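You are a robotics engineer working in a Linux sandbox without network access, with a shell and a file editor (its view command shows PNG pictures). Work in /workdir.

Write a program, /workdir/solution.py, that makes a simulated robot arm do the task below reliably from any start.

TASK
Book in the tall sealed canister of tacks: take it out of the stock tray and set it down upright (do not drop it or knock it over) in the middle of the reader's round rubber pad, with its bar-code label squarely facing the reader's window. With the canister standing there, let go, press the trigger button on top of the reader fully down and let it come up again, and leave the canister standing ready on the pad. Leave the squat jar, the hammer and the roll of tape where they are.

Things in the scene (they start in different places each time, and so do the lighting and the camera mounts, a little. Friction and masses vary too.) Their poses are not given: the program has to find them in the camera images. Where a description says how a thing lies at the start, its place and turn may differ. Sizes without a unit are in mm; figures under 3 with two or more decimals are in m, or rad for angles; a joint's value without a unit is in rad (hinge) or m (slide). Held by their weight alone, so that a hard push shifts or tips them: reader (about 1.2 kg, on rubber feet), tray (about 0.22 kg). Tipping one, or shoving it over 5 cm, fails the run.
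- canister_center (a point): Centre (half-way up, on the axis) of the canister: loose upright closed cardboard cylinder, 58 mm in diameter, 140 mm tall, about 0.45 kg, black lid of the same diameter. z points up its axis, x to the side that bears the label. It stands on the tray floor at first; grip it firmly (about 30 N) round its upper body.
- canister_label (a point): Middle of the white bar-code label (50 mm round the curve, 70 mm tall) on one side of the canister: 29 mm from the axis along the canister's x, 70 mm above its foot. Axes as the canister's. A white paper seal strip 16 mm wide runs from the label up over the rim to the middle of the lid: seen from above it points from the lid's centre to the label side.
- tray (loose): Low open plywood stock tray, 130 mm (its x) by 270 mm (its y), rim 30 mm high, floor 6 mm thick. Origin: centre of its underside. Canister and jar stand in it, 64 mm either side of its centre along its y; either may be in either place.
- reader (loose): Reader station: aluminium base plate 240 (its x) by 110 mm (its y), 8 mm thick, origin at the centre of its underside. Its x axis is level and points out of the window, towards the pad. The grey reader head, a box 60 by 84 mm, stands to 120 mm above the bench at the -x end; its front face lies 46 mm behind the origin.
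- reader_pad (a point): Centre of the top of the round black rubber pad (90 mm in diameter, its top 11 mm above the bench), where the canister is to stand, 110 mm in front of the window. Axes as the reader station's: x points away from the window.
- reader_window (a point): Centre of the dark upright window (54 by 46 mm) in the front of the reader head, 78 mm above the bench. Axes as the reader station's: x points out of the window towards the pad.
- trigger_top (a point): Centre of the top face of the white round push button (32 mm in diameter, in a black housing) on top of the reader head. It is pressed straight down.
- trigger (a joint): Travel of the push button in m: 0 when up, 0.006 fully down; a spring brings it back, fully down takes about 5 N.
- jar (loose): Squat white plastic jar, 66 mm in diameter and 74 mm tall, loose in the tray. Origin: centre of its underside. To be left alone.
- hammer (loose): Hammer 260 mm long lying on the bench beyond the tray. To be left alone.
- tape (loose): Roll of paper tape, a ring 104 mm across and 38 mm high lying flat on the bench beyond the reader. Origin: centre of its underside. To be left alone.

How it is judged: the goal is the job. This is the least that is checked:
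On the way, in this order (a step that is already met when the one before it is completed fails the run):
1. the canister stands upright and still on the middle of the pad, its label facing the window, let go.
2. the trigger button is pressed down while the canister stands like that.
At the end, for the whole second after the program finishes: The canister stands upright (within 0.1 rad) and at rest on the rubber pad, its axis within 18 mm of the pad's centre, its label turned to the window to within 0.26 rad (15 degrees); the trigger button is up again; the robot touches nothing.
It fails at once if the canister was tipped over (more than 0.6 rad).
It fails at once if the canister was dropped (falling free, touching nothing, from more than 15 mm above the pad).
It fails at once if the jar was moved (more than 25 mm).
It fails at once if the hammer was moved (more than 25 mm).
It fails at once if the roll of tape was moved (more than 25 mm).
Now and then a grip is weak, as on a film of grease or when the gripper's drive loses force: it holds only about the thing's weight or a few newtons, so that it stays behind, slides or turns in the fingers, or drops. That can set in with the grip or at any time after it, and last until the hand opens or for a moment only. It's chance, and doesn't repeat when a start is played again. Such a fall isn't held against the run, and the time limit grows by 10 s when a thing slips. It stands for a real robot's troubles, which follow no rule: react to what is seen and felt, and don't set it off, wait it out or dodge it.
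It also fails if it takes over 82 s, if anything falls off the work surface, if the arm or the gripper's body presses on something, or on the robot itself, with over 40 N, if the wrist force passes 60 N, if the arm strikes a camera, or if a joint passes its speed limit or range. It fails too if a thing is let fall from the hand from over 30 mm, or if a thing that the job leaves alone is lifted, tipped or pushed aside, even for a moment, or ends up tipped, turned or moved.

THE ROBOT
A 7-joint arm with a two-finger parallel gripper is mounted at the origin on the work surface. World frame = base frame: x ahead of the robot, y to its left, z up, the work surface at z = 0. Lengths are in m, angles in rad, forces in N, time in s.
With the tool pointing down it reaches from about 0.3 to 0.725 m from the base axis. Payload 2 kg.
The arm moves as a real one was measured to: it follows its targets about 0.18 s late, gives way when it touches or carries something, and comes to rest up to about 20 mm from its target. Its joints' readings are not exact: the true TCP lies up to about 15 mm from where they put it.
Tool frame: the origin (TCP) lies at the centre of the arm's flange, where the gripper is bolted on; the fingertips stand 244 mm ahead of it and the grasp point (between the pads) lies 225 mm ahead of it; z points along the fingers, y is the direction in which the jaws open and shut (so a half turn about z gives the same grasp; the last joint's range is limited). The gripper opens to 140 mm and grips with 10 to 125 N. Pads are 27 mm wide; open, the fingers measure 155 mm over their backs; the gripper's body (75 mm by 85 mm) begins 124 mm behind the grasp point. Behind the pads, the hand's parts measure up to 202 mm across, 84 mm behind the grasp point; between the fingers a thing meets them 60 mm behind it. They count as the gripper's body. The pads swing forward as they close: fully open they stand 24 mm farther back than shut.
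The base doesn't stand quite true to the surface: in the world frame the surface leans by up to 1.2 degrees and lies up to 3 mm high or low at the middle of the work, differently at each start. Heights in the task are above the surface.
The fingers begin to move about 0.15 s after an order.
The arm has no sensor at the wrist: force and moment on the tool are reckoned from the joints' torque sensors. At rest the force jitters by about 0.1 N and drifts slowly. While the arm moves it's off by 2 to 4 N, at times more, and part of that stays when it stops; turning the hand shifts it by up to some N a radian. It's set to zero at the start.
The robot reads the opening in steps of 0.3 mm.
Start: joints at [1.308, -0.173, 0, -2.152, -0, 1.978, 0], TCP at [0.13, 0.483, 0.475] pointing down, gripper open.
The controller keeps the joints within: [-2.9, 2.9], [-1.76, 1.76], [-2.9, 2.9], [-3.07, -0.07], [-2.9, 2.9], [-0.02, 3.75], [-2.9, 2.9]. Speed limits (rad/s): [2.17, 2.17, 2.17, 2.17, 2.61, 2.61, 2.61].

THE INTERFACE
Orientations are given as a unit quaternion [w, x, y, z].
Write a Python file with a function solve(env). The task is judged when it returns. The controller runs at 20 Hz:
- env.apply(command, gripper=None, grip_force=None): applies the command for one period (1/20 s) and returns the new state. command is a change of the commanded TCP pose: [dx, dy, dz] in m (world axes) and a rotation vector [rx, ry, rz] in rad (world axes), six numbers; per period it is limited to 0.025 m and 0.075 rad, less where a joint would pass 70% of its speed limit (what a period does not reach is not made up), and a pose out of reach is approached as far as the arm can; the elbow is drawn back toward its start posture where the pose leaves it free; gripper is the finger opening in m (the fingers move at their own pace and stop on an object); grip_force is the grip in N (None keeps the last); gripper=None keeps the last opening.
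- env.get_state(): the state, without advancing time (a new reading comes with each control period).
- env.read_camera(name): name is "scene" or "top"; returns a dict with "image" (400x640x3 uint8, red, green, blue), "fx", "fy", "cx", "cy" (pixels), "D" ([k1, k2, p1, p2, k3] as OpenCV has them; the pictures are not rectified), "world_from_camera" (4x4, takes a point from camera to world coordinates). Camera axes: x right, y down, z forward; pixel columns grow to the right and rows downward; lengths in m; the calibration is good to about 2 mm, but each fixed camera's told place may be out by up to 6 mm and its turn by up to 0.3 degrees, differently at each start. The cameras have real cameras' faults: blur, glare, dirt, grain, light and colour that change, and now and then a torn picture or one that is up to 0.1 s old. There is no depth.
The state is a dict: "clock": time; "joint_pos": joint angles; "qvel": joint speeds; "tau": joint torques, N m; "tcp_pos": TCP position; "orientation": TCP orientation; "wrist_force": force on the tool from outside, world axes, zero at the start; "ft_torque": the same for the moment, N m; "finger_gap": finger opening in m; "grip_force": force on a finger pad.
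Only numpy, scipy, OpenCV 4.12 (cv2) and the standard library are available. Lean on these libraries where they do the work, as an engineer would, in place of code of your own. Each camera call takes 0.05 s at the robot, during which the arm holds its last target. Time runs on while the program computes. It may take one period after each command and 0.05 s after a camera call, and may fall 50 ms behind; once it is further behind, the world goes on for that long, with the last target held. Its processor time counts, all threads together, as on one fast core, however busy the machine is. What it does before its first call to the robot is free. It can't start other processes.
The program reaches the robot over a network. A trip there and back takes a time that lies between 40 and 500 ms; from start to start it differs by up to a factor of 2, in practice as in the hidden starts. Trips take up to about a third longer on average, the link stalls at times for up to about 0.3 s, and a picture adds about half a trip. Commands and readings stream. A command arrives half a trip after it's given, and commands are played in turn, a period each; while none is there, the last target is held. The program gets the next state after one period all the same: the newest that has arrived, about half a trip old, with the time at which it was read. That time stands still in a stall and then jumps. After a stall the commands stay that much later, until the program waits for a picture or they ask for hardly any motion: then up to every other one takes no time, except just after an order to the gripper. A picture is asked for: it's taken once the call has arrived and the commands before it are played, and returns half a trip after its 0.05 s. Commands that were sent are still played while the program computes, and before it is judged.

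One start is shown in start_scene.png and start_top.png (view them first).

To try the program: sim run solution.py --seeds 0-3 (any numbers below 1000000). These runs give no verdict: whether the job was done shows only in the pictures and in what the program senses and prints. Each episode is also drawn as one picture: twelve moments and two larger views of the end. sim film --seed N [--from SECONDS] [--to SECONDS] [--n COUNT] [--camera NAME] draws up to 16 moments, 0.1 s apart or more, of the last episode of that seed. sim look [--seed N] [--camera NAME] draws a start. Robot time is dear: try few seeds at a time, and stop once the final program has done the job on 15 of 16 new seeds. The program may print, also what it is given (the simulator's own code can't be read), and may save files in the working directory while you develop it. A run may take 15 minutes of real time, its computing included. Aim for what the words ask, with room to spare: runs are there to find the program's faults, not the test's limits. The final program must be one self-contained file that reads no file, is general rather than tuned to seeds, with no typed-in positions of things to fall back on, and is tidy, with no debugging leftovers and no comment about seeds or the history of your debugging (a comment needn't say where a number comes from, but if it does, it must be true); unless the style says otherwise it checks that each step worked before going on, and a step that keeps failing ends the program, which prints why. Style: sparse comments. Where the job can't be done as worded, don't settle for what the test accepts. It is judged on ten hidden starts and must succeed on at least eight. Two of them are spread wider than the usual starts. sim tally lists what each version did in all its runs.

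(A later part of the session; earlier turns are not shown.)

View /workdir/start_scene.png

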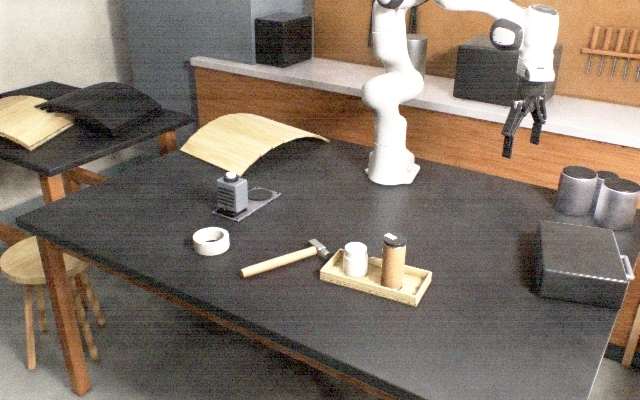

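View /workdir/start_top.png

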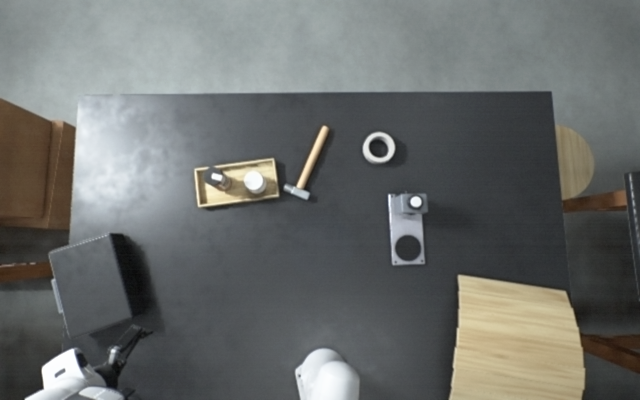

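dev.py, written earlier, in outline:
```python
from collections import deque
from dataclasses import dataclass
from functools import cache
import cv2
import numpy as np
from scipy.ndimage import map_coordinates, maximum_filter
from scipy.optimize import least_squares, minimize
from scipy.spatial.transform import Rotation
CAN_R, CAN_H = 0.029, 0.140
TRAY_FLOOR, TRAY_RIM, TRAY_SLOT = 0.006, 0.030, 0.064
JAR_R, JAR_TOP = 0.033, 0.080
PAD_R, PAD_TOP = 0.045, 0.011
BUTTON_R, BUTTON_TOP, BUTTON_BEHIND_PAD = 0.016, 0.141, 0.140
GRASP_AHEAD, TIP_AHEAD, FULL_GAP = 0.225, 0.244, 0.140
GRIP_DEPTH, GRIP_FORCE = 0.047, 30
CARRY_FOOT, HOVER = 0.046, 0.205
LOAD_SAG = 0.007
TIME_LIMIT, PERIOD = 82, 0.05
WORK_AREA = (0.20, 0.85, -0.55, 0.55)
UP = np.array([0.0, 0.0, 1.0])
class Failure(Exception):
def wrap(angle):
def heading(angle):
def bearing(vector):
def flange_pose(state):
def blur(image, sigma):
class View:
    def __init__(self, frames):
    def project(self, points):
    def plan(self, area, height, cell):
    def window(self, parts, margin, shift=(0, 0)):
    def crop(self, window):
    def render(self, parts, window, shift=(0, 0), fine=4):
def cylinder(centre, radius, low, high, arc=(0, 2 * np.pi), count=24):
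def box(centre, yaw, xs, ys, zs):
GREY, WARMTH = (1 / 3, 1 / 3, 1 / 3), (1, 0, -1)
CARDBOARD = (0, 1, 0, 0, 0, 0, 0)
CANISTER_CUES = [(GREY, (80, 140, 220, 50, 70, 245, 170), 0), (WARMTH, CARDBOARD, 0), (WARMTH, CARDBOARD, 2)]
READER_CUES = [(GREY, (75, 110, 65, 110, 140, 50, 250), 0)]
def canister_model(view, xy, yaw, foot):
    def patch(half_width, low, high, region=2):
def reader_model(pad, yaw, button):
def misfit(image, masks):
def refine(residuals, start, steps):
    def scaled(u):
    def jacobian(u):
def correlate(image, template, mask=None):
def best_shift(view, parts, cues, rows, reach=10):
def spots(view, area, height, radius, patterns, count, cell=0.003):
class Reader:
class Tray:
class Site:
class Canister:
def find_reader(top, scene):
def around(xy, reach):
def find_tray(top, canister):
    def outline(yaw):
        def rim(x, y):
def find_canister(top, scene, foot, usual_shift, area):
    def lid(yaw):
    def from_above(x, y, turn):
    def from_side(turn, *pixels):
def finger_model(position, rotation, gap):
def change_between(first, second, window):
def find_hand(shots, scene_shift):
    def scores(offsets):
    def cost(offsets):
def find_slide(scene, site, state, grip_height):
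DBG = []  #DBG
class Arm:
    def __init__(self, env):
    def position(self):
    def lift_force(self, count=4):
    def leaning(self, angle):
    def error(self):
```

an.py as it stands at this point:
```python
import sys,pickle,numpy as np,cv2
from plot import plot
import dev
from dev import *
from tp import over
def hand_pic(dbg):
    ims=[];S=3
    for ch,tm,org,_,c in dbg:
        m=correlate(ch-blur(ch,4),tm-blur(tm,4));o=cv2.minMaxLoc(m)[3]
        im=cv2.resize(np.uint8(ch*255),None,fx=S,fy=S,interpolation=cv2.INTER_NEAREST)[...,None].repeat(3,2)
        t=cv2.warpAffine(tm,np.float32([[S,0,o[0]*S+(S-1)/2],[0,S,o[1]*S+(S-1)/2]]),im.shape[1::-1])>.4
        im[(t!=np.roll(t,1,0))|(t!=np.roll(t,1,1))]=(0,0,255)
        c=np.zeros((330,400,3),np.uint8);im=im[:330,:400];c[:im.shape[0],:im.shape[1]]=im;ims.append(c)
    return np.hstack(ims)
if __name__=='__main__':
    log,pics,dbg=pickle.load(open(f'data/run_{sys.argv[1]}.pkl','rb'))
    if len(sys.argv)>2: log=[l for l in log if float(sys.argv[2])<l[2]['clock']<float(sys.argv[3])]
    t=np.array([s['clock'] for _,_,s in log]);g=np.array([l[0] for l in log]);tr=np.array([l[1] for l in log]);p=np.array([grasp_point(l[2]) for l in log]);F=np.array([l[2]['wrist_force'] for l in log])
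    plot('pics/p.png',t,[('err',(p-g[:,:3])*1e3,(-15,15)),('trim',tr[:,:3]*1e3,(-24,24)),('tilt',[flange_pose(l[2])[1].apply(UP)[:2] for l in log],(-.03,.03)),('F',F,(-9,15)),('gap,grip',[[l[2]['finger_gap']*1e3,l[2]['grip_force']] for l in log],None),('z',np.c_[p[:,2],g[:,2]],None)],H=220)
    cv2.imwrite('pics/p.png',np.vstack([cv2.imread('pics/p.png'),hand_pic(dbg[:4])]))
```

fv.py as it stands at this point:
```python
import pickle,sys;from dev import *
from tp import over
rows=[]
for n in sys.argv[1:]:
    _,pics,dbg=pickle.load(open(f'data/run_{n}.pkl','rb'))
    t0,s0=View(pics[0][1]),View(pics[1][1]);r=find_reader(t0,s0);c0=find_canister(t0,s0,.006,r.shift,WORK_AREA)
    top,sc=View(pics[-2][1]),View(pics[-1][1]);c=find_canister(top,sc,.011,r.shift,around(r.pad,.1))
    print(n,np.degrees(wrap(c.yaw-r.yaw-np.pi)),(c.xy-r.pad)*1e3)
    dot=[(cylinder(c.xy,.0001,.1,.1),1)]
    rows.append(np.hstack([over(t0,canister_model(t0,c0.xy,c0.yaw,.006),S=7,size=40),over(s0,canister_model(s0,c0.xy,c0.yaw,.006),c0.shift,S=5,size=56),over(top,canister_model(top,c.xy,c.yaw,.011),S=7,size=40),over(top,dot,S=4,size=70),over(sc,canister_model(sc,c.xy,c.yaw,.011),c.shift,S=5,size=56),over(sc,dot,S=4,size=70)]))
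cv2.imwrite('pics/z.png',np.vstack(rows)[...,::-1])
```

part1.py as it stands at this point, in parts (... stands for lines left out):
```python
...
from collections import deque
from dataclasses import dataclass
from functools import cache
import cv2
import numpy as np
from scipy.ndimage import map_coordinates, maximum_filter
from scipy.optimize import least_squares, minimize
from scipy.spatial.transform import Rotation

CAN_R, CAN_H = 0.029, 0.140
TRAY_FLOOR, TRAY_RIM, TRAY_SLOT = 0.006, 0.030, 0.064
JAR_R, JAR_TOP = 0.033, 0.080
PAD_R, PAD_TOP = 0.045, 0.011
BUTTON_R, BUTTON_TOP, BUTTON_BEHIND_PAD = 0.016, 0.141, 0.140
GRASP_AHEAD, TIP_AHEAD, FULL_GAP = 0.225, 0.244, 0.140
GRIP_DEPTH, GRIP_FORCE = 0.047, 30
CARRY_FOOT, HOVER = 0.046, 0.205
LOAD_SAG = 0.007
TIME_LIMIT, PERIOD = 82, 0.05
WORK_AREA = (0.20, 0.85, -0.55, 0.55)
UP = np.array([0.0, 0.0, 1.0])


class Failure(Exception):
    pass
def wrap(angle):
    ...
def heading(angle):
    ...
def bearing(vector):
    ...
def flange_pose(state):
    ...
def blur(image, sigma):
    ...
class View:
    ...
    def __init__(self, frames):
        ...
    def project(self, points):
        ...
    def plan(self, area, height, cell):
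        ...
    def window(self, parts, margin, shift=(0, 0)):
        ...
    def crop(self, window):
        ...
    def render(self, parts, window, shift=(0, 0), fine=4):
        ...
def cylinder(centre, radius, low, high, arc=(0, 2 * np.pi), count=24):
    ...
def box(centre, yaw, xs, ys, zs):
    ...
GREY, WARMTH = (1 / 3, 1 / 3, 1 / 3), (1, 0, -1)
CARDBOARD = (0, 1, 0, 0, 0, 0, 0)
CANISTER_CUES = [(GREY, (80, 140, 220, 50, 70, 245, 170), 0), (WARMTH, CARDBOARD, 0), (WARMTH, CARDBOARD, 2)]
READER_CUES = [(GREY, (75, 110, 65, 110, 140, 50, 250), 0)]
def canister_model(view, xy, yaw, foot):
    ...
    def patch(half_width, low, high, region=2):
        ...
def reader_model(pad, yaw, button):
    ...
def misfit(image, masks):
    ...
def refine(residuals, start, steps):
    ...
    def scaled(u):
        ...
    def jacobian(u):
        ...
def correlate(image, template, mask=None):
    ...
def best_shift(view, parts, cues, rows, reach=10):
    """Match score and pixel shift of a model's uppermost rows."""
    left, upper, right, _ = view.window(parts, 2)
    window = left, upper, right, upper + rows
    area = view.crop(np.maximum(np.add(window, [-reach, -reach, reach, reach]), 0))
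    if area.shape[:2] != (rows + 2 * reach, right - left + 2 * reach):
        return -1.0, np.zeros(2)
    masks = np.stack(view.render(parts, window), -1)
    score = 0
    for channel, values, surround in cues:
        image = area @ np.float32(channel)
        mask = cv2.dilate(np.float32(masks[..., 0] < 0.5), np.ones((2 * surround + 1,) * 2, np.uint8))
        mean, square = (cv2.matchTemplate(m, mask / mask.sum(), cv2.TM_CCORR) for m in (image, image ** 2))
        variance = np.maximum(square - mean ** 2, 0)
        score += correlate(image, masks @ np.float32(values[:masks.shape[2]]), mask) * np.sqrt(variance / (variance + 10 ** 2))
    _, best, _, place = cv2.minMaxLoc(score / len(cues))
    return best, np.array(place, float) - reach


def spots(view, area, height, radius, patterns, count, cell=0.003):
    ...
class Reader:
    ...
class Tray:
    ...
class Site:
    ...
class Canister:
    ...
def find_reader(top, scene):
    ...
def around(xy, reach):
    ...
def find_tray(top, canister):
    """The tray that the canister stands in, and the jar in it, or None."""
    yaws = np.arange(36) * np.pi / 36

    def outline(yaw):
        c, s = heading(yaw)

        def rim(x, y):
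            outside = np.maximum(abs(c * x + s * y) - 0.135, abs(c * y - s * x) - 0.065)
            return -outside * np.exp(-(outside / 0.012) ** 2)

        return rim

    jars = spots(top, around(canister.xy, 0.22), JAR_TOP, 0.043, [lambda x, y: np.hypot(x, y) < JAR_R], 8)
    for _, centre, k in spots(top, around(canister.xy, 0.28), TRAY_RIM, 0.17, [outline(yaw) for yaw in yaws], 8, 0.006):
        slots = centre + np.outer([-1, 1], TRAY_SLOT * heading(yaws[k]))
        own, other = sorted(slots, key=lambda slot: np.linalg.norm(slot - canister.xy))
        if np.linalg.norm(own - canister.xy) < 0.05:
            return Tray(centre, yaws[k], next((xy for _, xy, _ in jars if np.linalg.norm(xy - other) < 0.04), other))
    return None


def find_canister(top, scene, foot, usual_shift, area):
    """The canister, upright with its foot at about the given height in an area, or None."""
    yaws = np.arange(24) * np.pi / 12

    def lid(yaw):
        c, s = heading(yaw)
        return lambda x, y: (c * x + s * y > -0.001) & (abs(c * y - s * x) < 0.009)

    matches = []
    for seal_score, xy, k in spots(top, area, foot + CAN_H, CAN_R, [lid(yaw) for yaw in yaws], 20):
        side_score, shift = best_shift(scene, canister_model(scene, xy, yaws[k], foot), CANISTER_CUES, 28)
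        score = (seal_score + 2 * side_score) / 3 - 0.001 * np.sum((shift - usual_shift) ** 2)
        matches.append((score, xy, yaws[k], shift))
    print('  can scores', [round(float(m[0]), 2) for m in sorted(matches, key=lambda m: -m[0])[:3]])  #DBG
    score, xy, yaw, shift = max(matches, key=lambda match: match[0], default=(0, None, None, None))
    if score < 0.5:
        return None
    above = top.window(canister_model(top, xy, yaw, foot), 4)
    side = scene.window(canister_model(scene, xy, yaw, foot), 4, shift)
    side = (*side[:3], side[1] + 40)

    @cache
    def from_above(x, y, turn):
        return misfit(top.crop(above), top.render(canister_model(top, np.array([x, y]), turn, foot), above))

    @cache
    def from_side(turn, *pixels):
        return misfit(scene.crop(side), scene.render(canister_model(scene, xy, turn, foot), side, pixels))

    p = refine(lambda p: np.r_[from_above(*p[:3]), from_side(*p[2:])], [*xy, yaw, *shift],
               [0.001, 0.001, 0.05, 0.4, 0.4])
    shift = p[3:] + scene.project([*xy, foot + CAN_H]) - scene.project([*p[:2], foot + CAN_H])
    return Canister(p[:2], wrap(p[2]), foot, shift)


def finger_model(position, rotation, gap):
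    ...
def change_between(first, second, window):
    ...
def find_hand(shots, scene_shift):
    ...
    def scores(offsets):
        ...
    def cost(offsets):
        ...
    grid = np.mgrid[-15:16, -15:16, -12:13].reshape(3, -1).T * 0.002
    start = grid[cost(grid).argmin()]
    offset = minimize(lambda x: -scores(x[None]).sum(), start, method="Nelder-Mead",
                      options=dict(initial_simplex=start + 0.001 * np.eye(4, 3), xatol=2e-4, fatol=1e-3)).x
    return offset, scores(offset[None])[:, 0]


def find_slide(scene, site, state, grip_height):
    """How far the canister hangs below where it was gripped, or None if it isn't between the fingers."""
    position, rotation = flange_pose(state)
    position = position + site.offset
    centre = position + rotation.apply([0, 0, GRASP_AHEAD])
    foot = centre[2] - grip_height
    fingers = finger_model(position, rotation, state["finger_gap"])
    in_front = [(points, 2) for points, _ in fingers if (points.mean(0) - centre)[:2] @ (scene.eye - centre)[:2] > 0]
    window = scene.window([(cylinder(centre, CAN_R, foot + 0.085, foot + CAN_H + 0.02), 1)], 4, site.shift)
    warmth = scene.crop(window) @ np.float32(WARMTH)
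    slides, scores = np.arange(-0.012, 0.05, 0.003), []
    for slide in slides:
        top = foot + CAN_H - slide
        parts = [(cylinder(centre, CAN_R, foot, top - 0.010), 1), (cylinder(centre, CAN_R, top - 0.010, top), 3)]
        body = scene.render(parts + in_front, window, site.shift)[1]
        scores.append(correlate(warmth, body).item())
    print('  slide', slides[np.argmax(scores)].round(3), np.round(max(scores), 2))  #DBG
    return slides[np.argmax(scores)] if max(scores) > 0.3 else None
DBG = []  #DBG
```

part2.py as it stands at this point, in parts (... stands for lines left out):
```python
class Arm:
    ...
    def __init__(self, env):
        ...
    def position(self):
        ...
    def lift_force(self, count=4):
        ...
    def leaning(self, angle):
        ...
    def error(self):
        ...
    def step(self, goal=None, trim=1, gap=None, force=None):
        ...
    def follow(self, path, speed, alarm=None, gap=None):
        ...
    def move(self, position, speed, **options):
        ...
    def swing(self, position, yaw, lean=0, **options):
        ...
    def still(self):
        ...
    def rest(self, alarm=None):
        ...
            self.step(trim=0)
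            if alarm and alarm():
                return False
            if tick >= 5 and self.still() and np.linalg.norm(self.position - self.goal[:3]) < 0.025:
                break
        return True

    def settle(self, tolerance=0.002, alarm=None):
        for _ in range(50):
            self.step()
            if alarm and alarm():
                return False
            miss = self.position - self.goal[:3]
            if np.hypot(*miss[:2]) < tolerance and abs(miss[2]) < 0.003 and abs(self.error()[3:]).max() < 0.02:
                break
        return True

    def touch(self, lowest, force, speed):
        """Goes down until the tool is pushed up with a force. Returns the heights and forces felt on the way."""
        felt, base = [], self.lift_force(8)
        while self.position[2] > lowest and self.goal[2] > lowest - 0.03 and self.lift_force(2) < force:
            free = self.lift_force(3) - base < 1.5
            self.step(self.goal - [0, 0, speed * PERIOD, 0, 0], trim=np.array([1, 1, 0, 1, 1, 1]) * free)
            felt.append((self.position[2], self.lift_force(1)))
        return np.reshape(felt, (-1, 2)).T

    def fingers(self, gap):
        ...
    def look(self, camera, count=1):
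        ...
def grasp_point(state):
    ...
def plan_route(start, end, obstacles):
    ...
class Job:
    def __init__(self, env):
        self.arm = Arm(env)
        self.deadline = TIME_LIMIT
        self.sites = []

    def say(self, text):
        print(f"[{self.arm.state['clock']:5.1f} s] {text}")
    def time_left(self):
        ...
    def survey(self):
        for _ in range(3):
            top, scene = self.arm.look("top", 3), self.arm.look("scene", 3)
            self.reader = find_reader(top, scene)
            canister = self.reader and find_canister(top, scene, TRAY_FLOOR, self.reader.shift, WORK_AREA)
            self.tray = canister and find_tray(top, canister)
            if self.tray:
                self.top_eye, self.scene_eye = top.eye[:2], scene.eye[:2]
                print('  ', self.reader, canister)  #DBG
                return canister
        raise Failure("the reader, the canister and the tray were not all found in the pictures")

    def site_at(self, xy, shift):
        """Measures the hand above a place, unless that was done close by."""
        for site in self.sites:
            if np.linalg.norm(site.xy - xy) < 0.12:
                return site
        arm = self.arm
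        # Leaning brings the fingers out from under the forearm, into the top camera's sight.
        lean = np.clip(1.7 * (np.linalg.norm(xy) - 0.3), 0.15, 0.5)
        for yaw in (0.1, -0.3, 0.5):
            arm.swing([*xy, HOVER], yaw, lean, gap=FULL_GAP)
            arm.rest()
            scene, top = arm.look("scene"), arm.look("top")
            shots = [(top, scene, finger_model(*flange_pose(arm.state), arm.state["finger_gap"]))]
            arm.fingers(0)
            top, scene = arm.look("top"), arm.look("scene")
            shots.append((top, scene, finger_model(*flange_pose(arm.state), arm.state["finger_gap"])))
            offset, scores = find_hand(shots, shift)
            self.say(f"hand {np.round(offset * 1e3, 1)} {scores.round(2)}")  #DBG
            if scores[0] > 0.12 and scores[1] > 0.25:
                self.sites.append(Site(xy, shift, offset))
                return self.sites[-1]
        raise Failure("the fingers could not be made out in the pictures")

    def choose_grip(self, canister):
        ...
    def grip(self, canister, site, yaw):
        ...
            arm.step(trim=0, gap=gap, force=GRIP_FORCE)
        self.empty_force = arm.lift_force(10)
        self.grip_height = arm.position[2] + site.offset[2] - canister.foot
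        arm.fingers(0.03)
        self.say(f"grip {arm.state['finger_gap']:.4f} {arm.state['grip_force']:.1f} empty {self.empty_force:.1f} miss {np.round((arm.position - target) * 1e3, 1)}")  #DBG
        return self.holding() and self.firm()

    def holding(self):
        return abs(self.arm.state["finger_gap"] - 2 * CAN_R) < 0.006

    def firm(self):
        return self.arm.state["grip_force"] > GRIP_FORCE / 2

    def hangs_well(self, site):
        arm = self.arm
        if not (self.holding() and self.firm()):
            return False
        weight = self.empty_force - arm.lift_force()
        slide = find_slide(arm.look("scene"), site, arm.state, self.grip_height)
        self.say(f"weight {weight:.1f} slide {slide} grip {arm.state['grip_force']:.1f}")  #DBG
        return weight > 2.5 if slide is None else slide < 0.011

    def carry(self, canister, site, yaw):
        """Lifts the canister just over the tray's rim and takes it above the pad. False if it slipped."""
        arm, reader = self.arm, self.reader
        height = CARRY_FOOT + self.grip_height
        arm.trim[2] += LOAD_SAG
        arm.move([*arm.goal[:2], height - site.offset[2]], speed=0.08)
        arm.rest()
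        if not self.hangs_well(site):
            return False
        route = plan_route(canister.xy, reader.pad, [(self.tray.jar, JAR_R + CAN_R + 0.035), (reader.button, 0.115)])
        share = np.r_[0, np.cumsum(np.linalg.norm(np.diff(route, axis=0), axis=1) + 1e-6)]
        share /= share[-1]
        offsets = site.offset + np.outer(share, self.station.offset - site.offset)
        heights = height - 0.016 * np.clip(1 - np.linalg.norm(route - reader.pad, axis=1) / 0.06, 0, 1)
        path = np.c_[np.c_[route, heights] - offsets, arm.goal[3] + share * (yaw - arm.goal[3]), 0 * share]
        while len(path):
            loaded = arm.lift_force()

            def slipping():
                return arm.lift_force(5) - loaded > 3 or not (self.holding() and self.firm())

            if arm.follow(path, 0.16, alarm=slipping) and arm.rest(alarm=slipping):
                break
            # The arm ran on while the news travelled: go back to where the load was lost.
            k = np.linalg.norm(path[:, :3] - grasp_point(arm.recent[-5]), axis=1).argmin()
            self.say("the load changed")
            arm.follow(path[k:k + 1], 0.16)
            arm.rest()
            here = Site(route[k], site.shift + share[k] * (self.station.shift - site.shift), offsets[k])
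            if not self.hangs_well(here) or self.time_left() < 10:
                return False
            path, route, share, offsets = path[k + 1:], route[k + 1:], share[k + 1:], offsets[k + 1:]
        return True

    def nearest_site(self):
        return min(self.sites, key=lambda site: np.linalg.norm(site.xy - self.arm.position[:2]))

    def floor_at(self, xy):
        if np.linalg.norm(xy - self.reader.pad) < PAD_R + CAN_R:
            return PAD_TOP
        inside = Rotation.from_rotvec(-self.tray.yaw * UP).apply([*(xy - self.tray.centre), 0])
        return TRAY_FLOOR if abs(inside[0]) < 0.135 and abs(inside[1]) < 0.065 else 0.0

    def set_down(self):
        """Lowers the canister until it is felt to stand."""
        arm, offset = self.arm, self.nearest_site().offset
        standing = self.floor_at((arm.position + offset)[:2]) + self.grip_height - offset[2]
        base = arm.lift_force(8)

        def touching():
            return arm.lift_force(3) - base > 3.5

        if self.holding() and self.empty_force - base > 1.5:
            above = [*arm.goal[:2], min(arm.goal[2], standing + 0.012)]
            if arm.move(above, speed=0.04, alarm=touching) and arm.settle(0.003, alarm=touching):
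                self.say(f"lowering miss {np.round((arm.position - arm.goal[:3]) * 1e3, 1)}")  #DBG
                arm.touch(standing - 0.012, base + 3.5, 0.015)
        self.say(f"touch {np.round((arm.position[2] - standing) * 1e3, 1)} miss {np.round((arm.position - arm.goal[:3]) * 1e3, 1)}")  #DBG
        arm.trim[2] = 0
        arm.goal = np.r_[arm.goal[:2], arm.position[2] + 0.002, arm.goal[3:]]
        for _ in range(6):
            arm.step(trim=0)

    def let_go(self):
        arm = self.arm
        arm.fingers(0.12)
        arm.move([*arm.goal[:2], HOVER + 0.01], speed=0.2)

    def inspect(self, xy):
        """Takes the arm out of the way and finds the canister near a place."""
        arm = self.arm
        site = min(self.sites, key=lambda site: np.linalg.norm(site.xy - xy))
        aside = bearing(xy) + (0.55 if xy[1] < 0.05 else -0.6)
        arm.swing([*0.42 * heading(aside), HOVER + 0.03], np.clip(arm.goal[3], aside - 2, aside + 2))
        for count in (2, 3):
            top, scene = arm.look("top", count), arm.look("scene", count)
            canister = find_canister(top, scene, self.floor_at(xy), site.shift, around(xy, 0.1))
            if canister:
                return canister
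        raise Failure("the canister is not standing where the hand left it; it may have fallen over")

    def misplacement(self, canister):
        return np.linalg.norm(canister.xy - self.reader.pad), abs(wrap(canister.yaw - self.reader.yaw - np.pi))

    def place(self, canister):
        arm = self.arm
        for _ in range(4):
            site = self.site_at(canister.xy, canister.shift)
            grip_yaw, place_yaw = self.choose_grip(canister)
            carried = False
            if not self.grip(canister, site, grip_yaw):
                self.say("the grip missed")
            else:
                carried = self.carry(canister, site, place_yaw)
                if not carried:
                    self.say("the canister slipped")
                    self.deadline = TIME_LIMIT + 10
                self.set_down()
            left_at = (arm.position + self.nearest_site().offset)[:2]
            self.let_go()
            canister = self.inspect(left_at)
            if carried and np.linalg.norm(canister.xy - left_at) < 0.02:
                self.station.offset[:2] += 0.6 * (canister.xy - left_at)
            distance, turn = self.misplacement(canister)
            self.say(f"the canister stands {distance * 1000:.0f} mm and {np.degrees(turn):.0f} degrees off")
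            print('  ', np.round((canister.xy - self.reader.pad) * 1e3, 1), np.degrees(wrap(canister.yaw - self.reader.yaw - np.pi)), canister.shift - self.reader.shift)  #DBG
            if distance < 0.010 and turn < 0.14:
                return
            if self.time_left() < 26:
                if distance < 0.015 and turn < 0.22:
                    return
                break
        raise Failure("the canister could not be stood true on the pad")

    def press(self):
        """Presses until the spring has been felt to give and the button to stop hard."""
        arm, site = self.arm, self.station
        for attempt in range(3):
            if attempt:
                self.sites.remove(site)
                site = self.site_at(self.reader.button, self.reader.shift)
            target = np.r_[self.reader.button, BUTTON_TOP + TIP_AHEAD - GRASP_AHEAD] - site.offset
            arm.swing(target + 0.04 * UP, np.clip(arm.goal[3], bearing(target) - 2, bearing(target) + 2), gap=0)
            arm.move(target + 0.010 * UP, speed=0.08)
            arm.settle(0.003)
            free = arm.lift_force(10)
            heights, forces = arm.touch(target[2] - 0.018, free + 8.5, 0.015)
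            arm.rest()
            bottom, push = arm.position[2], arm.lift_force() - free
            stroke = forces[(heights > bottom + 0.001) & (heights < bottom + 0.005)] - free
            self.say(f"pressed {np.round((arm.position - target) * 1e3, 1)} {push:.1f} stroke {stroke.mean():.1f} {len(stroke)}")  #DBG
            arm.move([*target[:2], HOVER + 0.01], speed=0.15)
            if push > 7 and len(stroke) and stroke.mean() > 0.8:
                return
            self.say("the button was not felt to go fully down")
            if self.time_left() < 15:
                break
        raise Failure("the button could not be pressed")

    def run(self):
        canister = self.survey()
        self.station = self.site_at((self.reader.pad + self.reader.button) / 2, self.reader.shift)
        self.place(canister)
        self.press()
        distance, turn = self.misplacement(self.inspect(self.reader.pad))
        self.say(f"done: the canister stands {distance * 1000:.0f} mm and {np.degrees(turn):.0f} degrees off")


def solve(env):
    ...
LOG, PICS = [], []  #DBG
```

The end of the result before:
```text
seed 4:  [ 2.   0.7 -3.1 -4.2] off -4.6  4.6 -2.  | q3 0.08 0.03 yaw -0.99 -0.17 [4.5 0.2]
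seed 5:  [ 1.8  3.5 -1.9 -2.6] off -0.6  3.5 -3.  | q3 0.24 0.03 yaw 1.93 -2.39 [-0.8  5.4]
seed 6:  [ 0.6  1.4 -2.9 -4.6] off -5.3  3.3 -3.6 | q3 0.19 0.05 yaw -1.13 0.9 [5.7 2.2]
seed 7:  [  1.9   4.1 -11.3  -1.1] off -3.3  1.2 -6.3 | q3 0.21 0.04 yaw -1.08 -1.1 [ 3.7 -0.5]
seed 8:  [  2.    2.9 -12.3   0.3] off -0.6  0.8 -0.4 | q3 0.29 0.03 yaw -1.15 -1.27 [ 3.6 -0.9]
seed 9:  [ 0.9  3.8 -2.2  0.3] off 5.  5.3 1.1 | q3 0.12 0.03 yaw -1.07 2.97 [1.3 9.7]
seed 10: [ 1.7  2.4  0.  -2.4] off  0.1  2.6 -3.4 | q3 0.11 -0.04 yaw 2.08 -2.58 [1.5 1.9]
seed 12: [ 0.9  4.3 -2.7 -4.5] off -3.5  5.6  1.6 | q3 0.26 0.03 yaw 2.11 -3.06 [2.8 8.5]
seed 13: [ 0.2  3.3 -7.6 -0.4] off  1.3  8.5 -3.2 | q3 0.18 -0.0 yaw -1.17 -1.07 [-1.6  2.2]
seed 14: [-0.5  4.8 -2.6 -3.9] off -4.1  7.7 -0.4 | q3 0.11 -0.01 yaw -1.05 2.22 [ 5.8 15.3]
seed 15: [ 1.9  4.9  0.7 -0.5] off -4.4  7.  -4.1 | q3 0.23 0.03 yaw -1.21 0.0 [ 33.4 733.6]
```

```bash
cd /workdir; python3 - <<'E'
import pickle,re;from dev import *
for n in re.findall(r'run_(\w+)\.',open('runs.log').read()):
    log,pics,_=pickle.load(open(f'data/run_{n}.pkl','rb'))
    F=np.array([l[2]['wrist_force'][2] for l in log]);g=np.array([l[0] for l in log]);gf=np.array([l[2]['grip_force'] for l in log])
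    idx=[i for i in range(25,len(log)) if gf[i]>20 and np.abs(g[i,:2]-g[i-12,:2]).max()>1e-4]
    if idx: print(n,len(idx),'step %.1f'%max(F[i-4:i+1].mean()-F[i-19:i-4].mean() for i in idx),'abs %.1f'%max(F[i-4:i+1].mean()-F[idx[0]-4:idx[0]].mean() for i in idx), 'grip',gf[idx].min().round(1))
E
python3 an.py 998b29 14 47
```

View /workdir/pics/p.png

```text
bc2f97 70 step 0.6 abs 0.8 grip 31.6
8b5805 106 step 0.8 abs 0.4 grip 30.5
f87f87 84 step 0.7 abs 0.4 grip 30.5
1c2d2a 98 step 1.0 abs 0.7 grip 31.5
998b29 100 step 0.8 abs 1.1 grip 30.5
2ff108 68 step 1.2 abs 0.8 grip 30.6
ca3614 58 step 0.6 abs 1.1 grip 30.4
b347d2 95 step 1.1 abs 1.2 grip 30.7
f9aff5 97 step 0.8 abs 0.3 grip 30.7
86fcc3 92 step 0.8 abs 1.1 grip 30.4
bfa283 115 step 1.0 abs -0.0 grip 30.6
```

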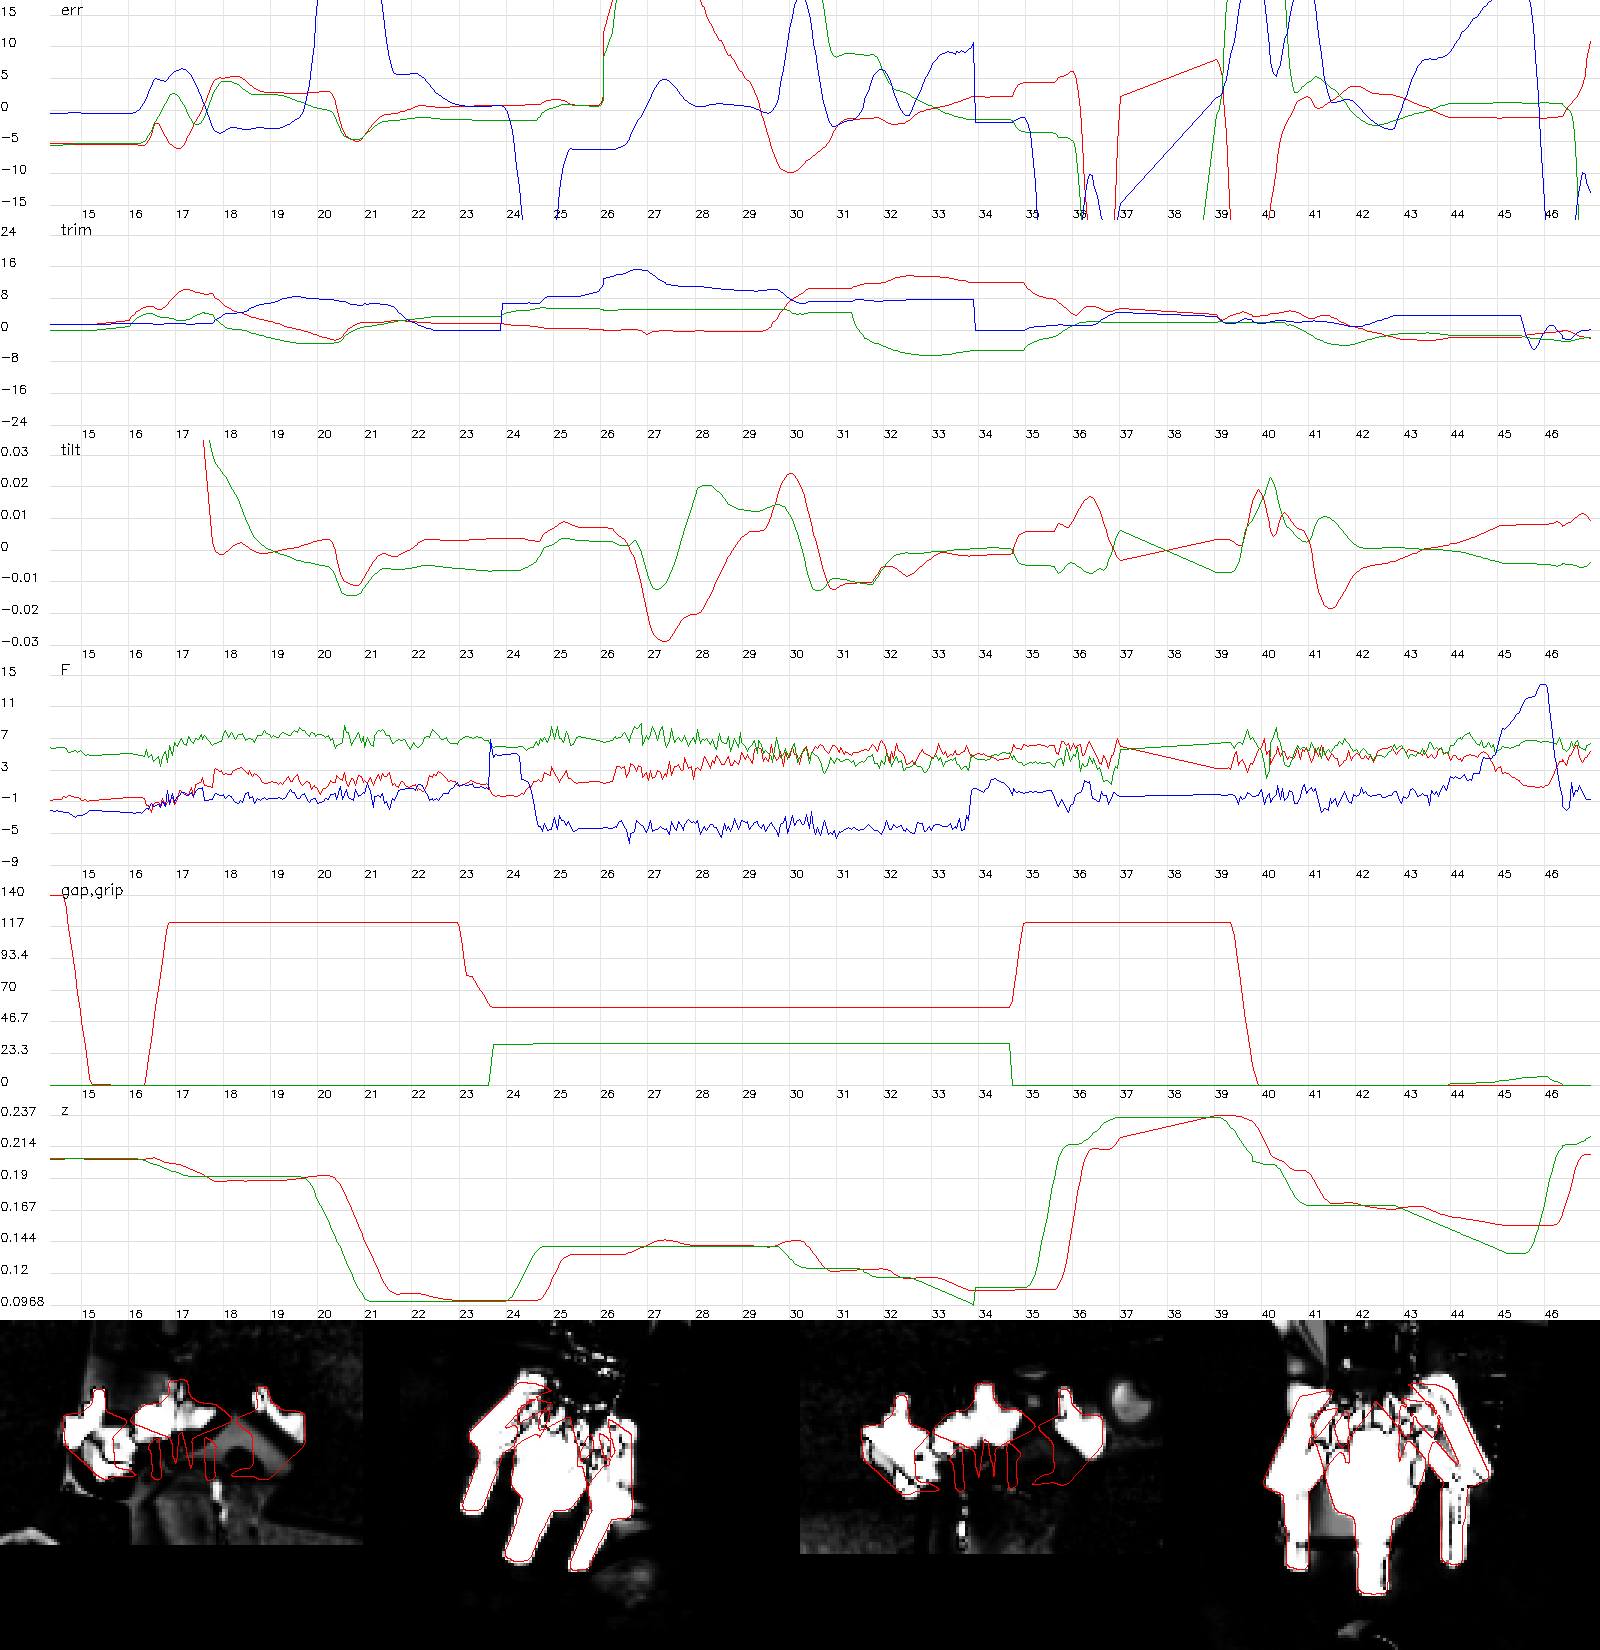

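```bash
cd /workdir; python3 - <<'E'
def rep(a,b):
    global s
    assert a in s,a
    s=s.replace(a,b)
s=open('part1.py').read()
rep("for yaw in yaws], 20):","for yaw in yaws], count):")
rep("usual_shift, area):","usual_shift, area, count):")
rep("- 0.001 * np.sum((shift - usual_shift) ** 2)","- 0.025 * max(np.linalg.norm(shift - usual_shift) - 3, 0)")
rep("    masks = np.stack(view.render(parts, window), -1)\n    score = 0\n","    masks = np.stack(view.render(parts, window, fine=2), -1)\n    score = 0\n")
rep('''        side_score, shift = best_shift(scene, canister_model''','''        if matches and (seal_score + 2) / 3 < max(match[0] for match in matches):
            break
        side_score, shift = best_shift(scene, canister_model''') if False else None
rep("for yaw in yaws], 8, 0.006)","for yaw in yaws], 3, 0.006)")
a=s.index("def find_slide")
s=s[:a]+'''def find_held(scene, site, state, grip_height):
    """How far the held canister has slid down (None if it can't be made out) and lies beside the fingers (xy)."""
    position, rotation = flange_pose(state)
    position = position + site.offset
    centre = position + rotation.apply(GRASP_AHEAD * UP)
    foot, sight = centre[2] - grip_height, (scene.eye - centre)[:2]
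    across = np.r_[heading(bearing(sight) + np.pi / 2), 0]
    finger = [points for points, _ in finger_model(position, rotation, state["finger_gap"])
              if (points.mean(0) - centre)[:2] @ sight > 0]
    window = scene.window([(cylinder(centre, CAN_R, foot + 0.07, foot + CAN_H + 0.01), 1)], 4, site.shift)

    def render(slide, canister_aside=0, finger_aside=0, finger_up=0):
        xy, top = centre + canister_aside * across, foot + CAN_H - slide
        parts = [(cylinder(xy, CAN_R, foot, top - 0.010), 1), (cylinder(xy, CAN_R, top - 0.010, top), 2)]
        parts += [(points + finger_aside * across + finger_up * UP, 3) for points in finger]
        return scene.render(parts, window, site.shift)

    warmth = scene.crop(window) @ np.float32(WARMTH)
    score, slide = max((correlate(warmth, render(slide)[1]).item(), slide) for slide in np.arange(-0.012, 0.05, 0.003))
    print('   slide', round(slide, 3), round(score, 2))  #DBG
    if score < 0.3:
        return None, np.zeros(2)
    p = refine(lambda p: misfit(scene.crop(window), render(*p)), [slide, 0, 0, 0], [0.001] * 4)
    return slide, np.clip(p[1] - p[2], -0.006, 0.006) * across[:2]
'''
rep('''def blur(''','''def turned(xy, angle):
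    return Rotation.from_rotvec(angle * UP).apply([*xy, 0])[:2]


def blur(''')
open('part1.py','w').write(s)

s=open('part2.py').read()
rep("abs(miss[2]) < 0.003 and abs(self.error()[3:]).max() < 0.02","abs(miss[2]) < 1.5 * tolerance and abs(self.error()[3:]).max() < 0.03")
rep("self.reader.shift, WORK_AREA)","self.reader.shift, WORK_AREA, 50)")
rep("scores[0] > 0.12 and scores[1] > 0.25","scores.min() > 0.2")
a=s.index("    def grip(");b=s.index("    def press(")
s=s[:a]+'''    def holding(self):
        return abs(self.arm.state["finger_gap"] - 2 * CAN_R) < 0.006

    def firm(self):
        return self.holding() and self.arm.state["grip_force"] > GRIP_FORCE / 2

    def grip(self, canister, site, yaw):
        arm = self.arm
        target = np.r_[canister.xy, canister.foot + CAN_H - GRIP_DEPTH] - site.offset
        arm.swing(target + (GRIP_DEPTH + 0.045) * UP, yaw, gap=OPEN_GAP)
        arm.settle(0.006)
        free = arm.lift_force()
        if not arm.move(target, speed=0.08, alarm=lambda: arm.lift_force(2) - free > 8):
            return False
        arm.settle(0.002)
        if np.linalg.norm(arm.position - target) > 0.008:
            return False
        for gap in np.r_[np.full(5, 0.08), np.linspace(0.08, 0.054, 10)]:
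            arm.step(trim=0, gap=gap, force=GRIP_FORCE)
        self.empty_force = arm.lift_force(10)
        self.grip_height = arm.position[2] + site.offset[2] - canister.foot
        arm.fingers(0.03)
        self.say(f"grip {arm.state['finger_gap']:.4f} {arm.state['grip_force']:.1f} miss {np.round((arm.position - target) * 1e3, 1)}")  #DBG
        return self.firm()

    def check_hold(self, site):
        """The canister's place beside the fingers' middle if it hangs as it was gripped, else None."""
        arm = self.arm
        if not self.firm():
            return None
        weight = self.empty_force - arm.lift_force()
        slide, aside = find_held(arm.look("scene"), site, arm.state, self.grip_height)
        self.say(f"weight {weight:.1f} slide {slide} aside {(aside * 1e3).round(1)}")  #DBG
        hangs = weight > 3 if slide is None else slide < 0.011
        return aside if hangs else None

    def carry(self, canister, site, yaw):
        """Takes the canister low over the tray's rim to above the pad. Returns whether it arrived, and where it is."""
        arm, reader, station = self.arm, self.reader, self.station
        height, turn = CARRY_FOOT + self.grip_height, yaw - arm.goal[3]
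        arm.trim[2] += LOAD_SAG
        arm.move([*arm.goal[:2], height - site.offset[2]], speed=0.08)
        arm.rest()
        aside = self.check_hold(site)
        if aside is None:
            return False, canister.xy
        route = plan_route(canister.xy, reader.pad - turned(aside, turn),
                           [(self.tray.jar, JAR_R + CAN_R + 0.035), (reader.button, 0.115)])
        share = np.r_[0, np.cumsum(np.linalg.norm(np.diff(route, axis=0), axis=1) + 1e-6)]
        share /= share[-1]
        heights = height - 0.016 * np.clip(1 - np.linalg.norm(route - reader.pad, axis=1) / 0.06, 0, 1)
        offsets = site.offset + np.outer(share, station.offset - site.offset)
        path = np.c_[np.c_[route, heights] - offsets, arm.goal[3] + share * turn, np.zeros(len(route))]
        k = 0
        for _ in range(4):
            loaded = arm.lift_force(6)

            def slipping():
                return arm.lift_force(5) - loaded > 1.8 or not self.firm()

            if arm.follow(path[k:], 0.16, alarm=slipping) and arm.rest(alarm=slipping):
                return True, reader.pad
            self.say("the load on the hand changed")
            k = np.linalg.norm(path[:, :3] - grasp_point(arm.recent[-4]), axis=1).argmin()
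            arm.step(trim=0)
            if not self.holding():
                break
            # The arm ran on while the news travelled; going back keeps a canister that has landed upright.
            passed = np.linalg.norm(path - arm.goal, axis=1).argmin()
            arm.follow(path[k:max(passed, k + 1)][::-1], 0.16)
            arm.rest()
            here = Site(route[k], site.shift + share[k] * (station.shift - site.shift), offsets[k])
            if self.check_hold(here) is None:
                break
        return False, route[k]

    def nearest_site(self, xy):
        return min(self.sites, key=lambda site: np.linalg.norm(site.xy - xy))

    def floor_at(self, xy):
        if (abs(turned(xy - self.reader.pad, -self.reader.yaw)) < [0.11, 0.06]).all():
            return PAD_TOP
        if (abs(turned(xy - self.tray.centre, -self.tray.yaw)) < [0.135, 0.065]).all():
            return TRAY_FLOOR
        return 0.0

    def set_down(self, xy):
        """Lowers the canister until it is felt to stand. Returns whether it was."""
        arm = self.arm
        standing = self.floor_at(xy) + self.grip_height - self.nearest_site(xy).offset[2]
        loaded = arm.lift_force(8)

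        def landed():
            return arm.lift_force(2) > min(loaded + 3.5, self.empty_force + 1)

        above = [*arm.goal[:2], min(arm.goal[2], standing + 0.012)]
        if arm.move(above, speed=0.04, alarm=landed) and arm.settle(0.003, alarm=landed):
            arm.touch(standing - 0.015, landed)
        stands = landed() or arm.lift_force() > self.empty_force - 1.5
        self.say(f"touch {np.round((arm.position[2] - standing) * 1e3, 1)} miss {np.round((arm.position - arm.goal[:3]) * 1e3, 1)}")  #DBG
        arm.trim[2] = 0
        for goal in [np.r_[arm.goal[:2], arm.position[2] + 0.002, arm.goal[3:]]] * 6:
            arm.step(goal, trim=0)
        return stands

    def inspect(self, xy):
        """Takes the arm out of the way and finds the canister near a place."""
        arm = self.arm
        aside = bearing(xy) + (0.55 if xy[1] < 0.05 else -0.6)
        arm.swing([*0.42 * heading(aside), HOVER + 0.03], np.clip(arm.goal[3], aside - 2, aside + 2))
        for frames, reach, count in ((2, 0.08, 12), (3, 0.15, 30)):
            top, scene = arm.look("top", frames), arm.look("scene", frames)
            canister = find_canister(top, scene, self.floor_at(xy), self.nearest_site(xy).shift, around(xy, reach), count)
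            if canister:
                return canister
        raise Failure("the canister is not standing where the hand left it; it may have fallen over")

    def stands_true(self, canister, distance, turn):
        off = np.linalg.norm(canister.xy - self.reader.pad), abs(wrap(canister.yaw - self.reader.yaw - np.pi))
        self.say(f"the canister stands {off[0] * 1000:.0f} mm from the pad's centre, turned {np.degrees(off[1]):.0f} degrees")
        print('  ', np.round((canister.xy - self.reader.pad) * 1e3, 1), (canister.shift - self.reader.shift).round(1))  #DBG
        return off[0] < distance and off[1] < turn

    def place(self, canister):
        arm = self.arm
        for _ in range(5):
            site = self.site_at(canister.xy, canister.shift)
            grip_yaw, place_yaw = self.choose_grip(canister)
            arrived, left_at = False, canister.xy
            if self.grip(canister, site, grip_yaw):
                arrived, left_at = self.carry(canister, site, place_yaw)
                if not arrived:
                    self.say("the canister slipped")
                    self.deadline = TIME_LIMIT + SLIP_ALLOWANCE
                if self.holding() and not self.set_down(left_at):
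                    raise Failure("the canister was not felt to stand, so it is still held")
            else:
                self.say("the grip did not take")
            if arm.state["finger_gap"] > 0.04:
                arm.fingers(OPEN_GAP)
            arm.move([*arm.goal[:2], HOVER + 0.01], speed=0.2)
            canister = self.inspect(left_at)
            if arrived and np.linalg.norm(canister.xy - left_at) < 0.02:
                self.station.offset[:2] += 0.6 * (canister.xy - left_at)
            # With too little time for another try, a little more is let pass.
            if self.stands_true(canister, *(CLOSE if self.time_left() > 28 else FAIR)):
                return
            if self.time_left() < 18:
                break
        raise Failure("the canister could not be stood true on the pad")

'''+s[b:]
rep('''    def touch(self, lowest, force, speed):
        """Goes down until the tool is pushed up with a force.''','''    def touch(self, lowest, done):
        """Creeps down until done() or to the lowest height.''')
rep("and self.lift_force(2) < force:","and not done():")
rep("speed * PERIOD, 0, 0]","0.015 * PERIOD, 0, 0]")
rep("free + 8.5, 0.015)","lambda: arm.lift_force(2) > free + 8.5)")
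rep("def settle(self, tolerance=0.002,","def settle(self, tolerance,")
rep("stroke {stroke.mean():.1f}","stroke {np.mean(stroke):.1f}")
rep('''            if attempt:
                self.sites.remove(site)
''','''            if attempt:
                self.sites.clear()
''')
a=s.index("        distance, turn = self.misplacement(self.inspect");b=s.index("def solve")
s=s[:a]+'''        self.say("the button was pressed and let go")
        if self.time_left() > 9 and not self.stands_true(self.inspect(self.reader.pad), *FAIR):
            raise Failure("the canister no longer stands true")
        self.say("done")


'''+s[b:]
rep("            arm.step(trim=0)\n            if not self.holding():","            if not self.holding():")
rep('''        self.sites = []
''','''        self.sites = []
        self.reader = self.tray = self.station = self.scene_eye = None
        self.empty_force = self.grip_height = None
''')
rep("self.top_eye, self.scene_eye = top.eye[:2], scene.eye[:2]","self.scene_eye = scene.eye[:2]")
open('part2.py','w').write(s)
s=open('part1.py').read()
rep("GRIP_DEPTH, GRIP_FORCE = 0.047, 30","GRIP_DEPTH, GRIP_FORCE, OPEN_GAP = 0.047, 30, 0.12")
rep("TIME_LIMIT, PERIOD = 82, 0.05","CLOSE, FAIR = (0.010, 0.13), (0.015, 0.22)  # accepted distance from the pad's centre and turn of the label\nTIME_LIMIT, SLIP_ALLOWANCE, PERIOD = 82, 10, 0.05")
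open('part1.py','w').write(s)
E
cat part1.py part2.py > dev.py; cat > t6.py <<'E'
import pickle,glob,time,io,contextlib;from dev import *
for f in sorted(glob.glob('data/cap*')+glob.glob('data/run*')):
    d=pickle.load(open(f,'rb'))
    top,sc=(View(d['top'][:3]),View(d['scene'][:3])) if 'cap' in f else (View(d[1][0][1]),View(d[1][1][1]))
    with contextlib.redirect_stdout(io.StringIO()) as o:
        t=time.process_time();r=find_reader(top,sc);c=find_canister(top,sc,.006,r.shift,WORK_AREA,50);T=find_tray(top,c)
    print(f,o.getvalue().splitlines()[2],c.xy.round(3),np.round(np.linalg.norm(T.jar-c.xy),3),round(time.process_time()-t,1))
E
OMP_NUM_THREADS=1 python3 t6.py
```

```text
data/cap0.pkl   can scores [0.9, 0.54, 0.49] [0.493 0.094] 0.115 3.1
data/cap1.pkl   can scores [0.84, 0.56, 0.48] [0.56  0.185] 0.106 3.2
data/cap_3466ce.pkl   can scores [0.81, 0.69, 0.52] [0.558 0.206] 0.098 3.2
data/cap_3b6613.pkl   can scores [0.8, 0.6, 0.49] [0.486 0.265] 0.131 3.2
data/cap_57f47e.pkl   can scores [0.75, 0.62, 0.56] [0.444 0.235] 0.13 3.3
data/cap_634208.pkl   can scores [0.9, 0.46, 0.41] [0.58  0.179] 0.115 3.0
data/cap_66f02e.pkl   can scores [0.86, 0.44, 0.41] [0.528 0.3  ] 0.13 3.2
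data/cap_74bbc0.pkl   can scores [0.81, 0.49, 0.44] [0.556 0.069] 0.097 3.1
data/cap_868027.pkl   can scores [0.85, 0.64, 0.48] [0.493 0.369] 0.107 3.1
data/cap_96c354.pkl   can scores [0.81, 0.59, 0.53] [0.502 0.153] 0.131 3.2
data/cap_a4a6df.pkl   can scores [0.88, 0.57, 0.5] [0.569 0.347] 0.13 3.2
data/cap_cac480.pkl   can scores [0.83, 0.5, 0.46] [0.516 0.09 ] 0.115 3.1
data/cap_df505f.pkl   can scores [0.8, 0.63, 0.53] [0.515 0.191] 0.125 3.1
data/cap_eae619.pkl   can scores [0.84, 0.5, 0.46] [0.6   0.169] 0.119 3.2
data/run_1c2d2a.pkl   can scores [0.81, 0.69, 0.52] [0.558 0.206] 0.098 3.1
data/run_274dc5.pkl   can scores [0.83, 0.5, 0.46] [0.516 0.091] 0.115 3.1
data/run_2ff108.pkl   can scores [0.8, 0.63, 0.53] [0.515 0.191] 0.125 3.2
data/run_670621.pkl   can scores [0.81, 0.5, 0.44] [0.556 0.069] 0.097 3.2
data/run_7f0e7e.pkl   can scores [0.9, 0.56, 0.49] [0.493 0.094] 0.115 3.0
data/run_80b729.pkl   can scores [0.85, 0.63, 0.52] [0.56  0.185] 0.106 3.1
data/run_86b57d.pkl   can scores [0.84, 0.49, 0.46] [0.6   0.169] 0.119 3.1
data/run_86fcc3.pkl   can scores [0.89, 0.51, 0.49] [0.626 0.196] 0.133 3.2
data/run_8b5805.pkl   can scores [0.85, 0.64, 0.48] [0.493 0.369] 0.107 3.1
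data/run_998b29.pkl   can scores [0.86, 0.44, 0.41] [0.527 0.3  ] 0.13 3.0
data/run_b347d2.pkl   can scores [0.9, 0.46, 0.41] [0.58  0.179] 0.115 3.1
data/run_b53355.pkl   can scores [0.66, 0.52, 0.41] [0.485 0.261] 0.128 3.1
data/run_bc2f97.pkl   can scores [0.81, 0.5, 0.44] [0.556 0.069] 0.097 3.1
data/run_bfa283.pkl   can scores [0.87, 0.59, 0.48] [0.499 0.367] 0.127 3.2
data/run_ca3614.pkl   can scores [0.81, 0.59, 0.53] [0.502 0.153] 0.131 3.2
data/run_f87f87.pkl   can scores [0.75, 0.62, 0.56] [0.444 0.235] 0.13 3.4
data/run_f9aff5.pkl   can scores [0.88, 0.57, 0.5] [0.569 0.347] 0.13 3.1
```

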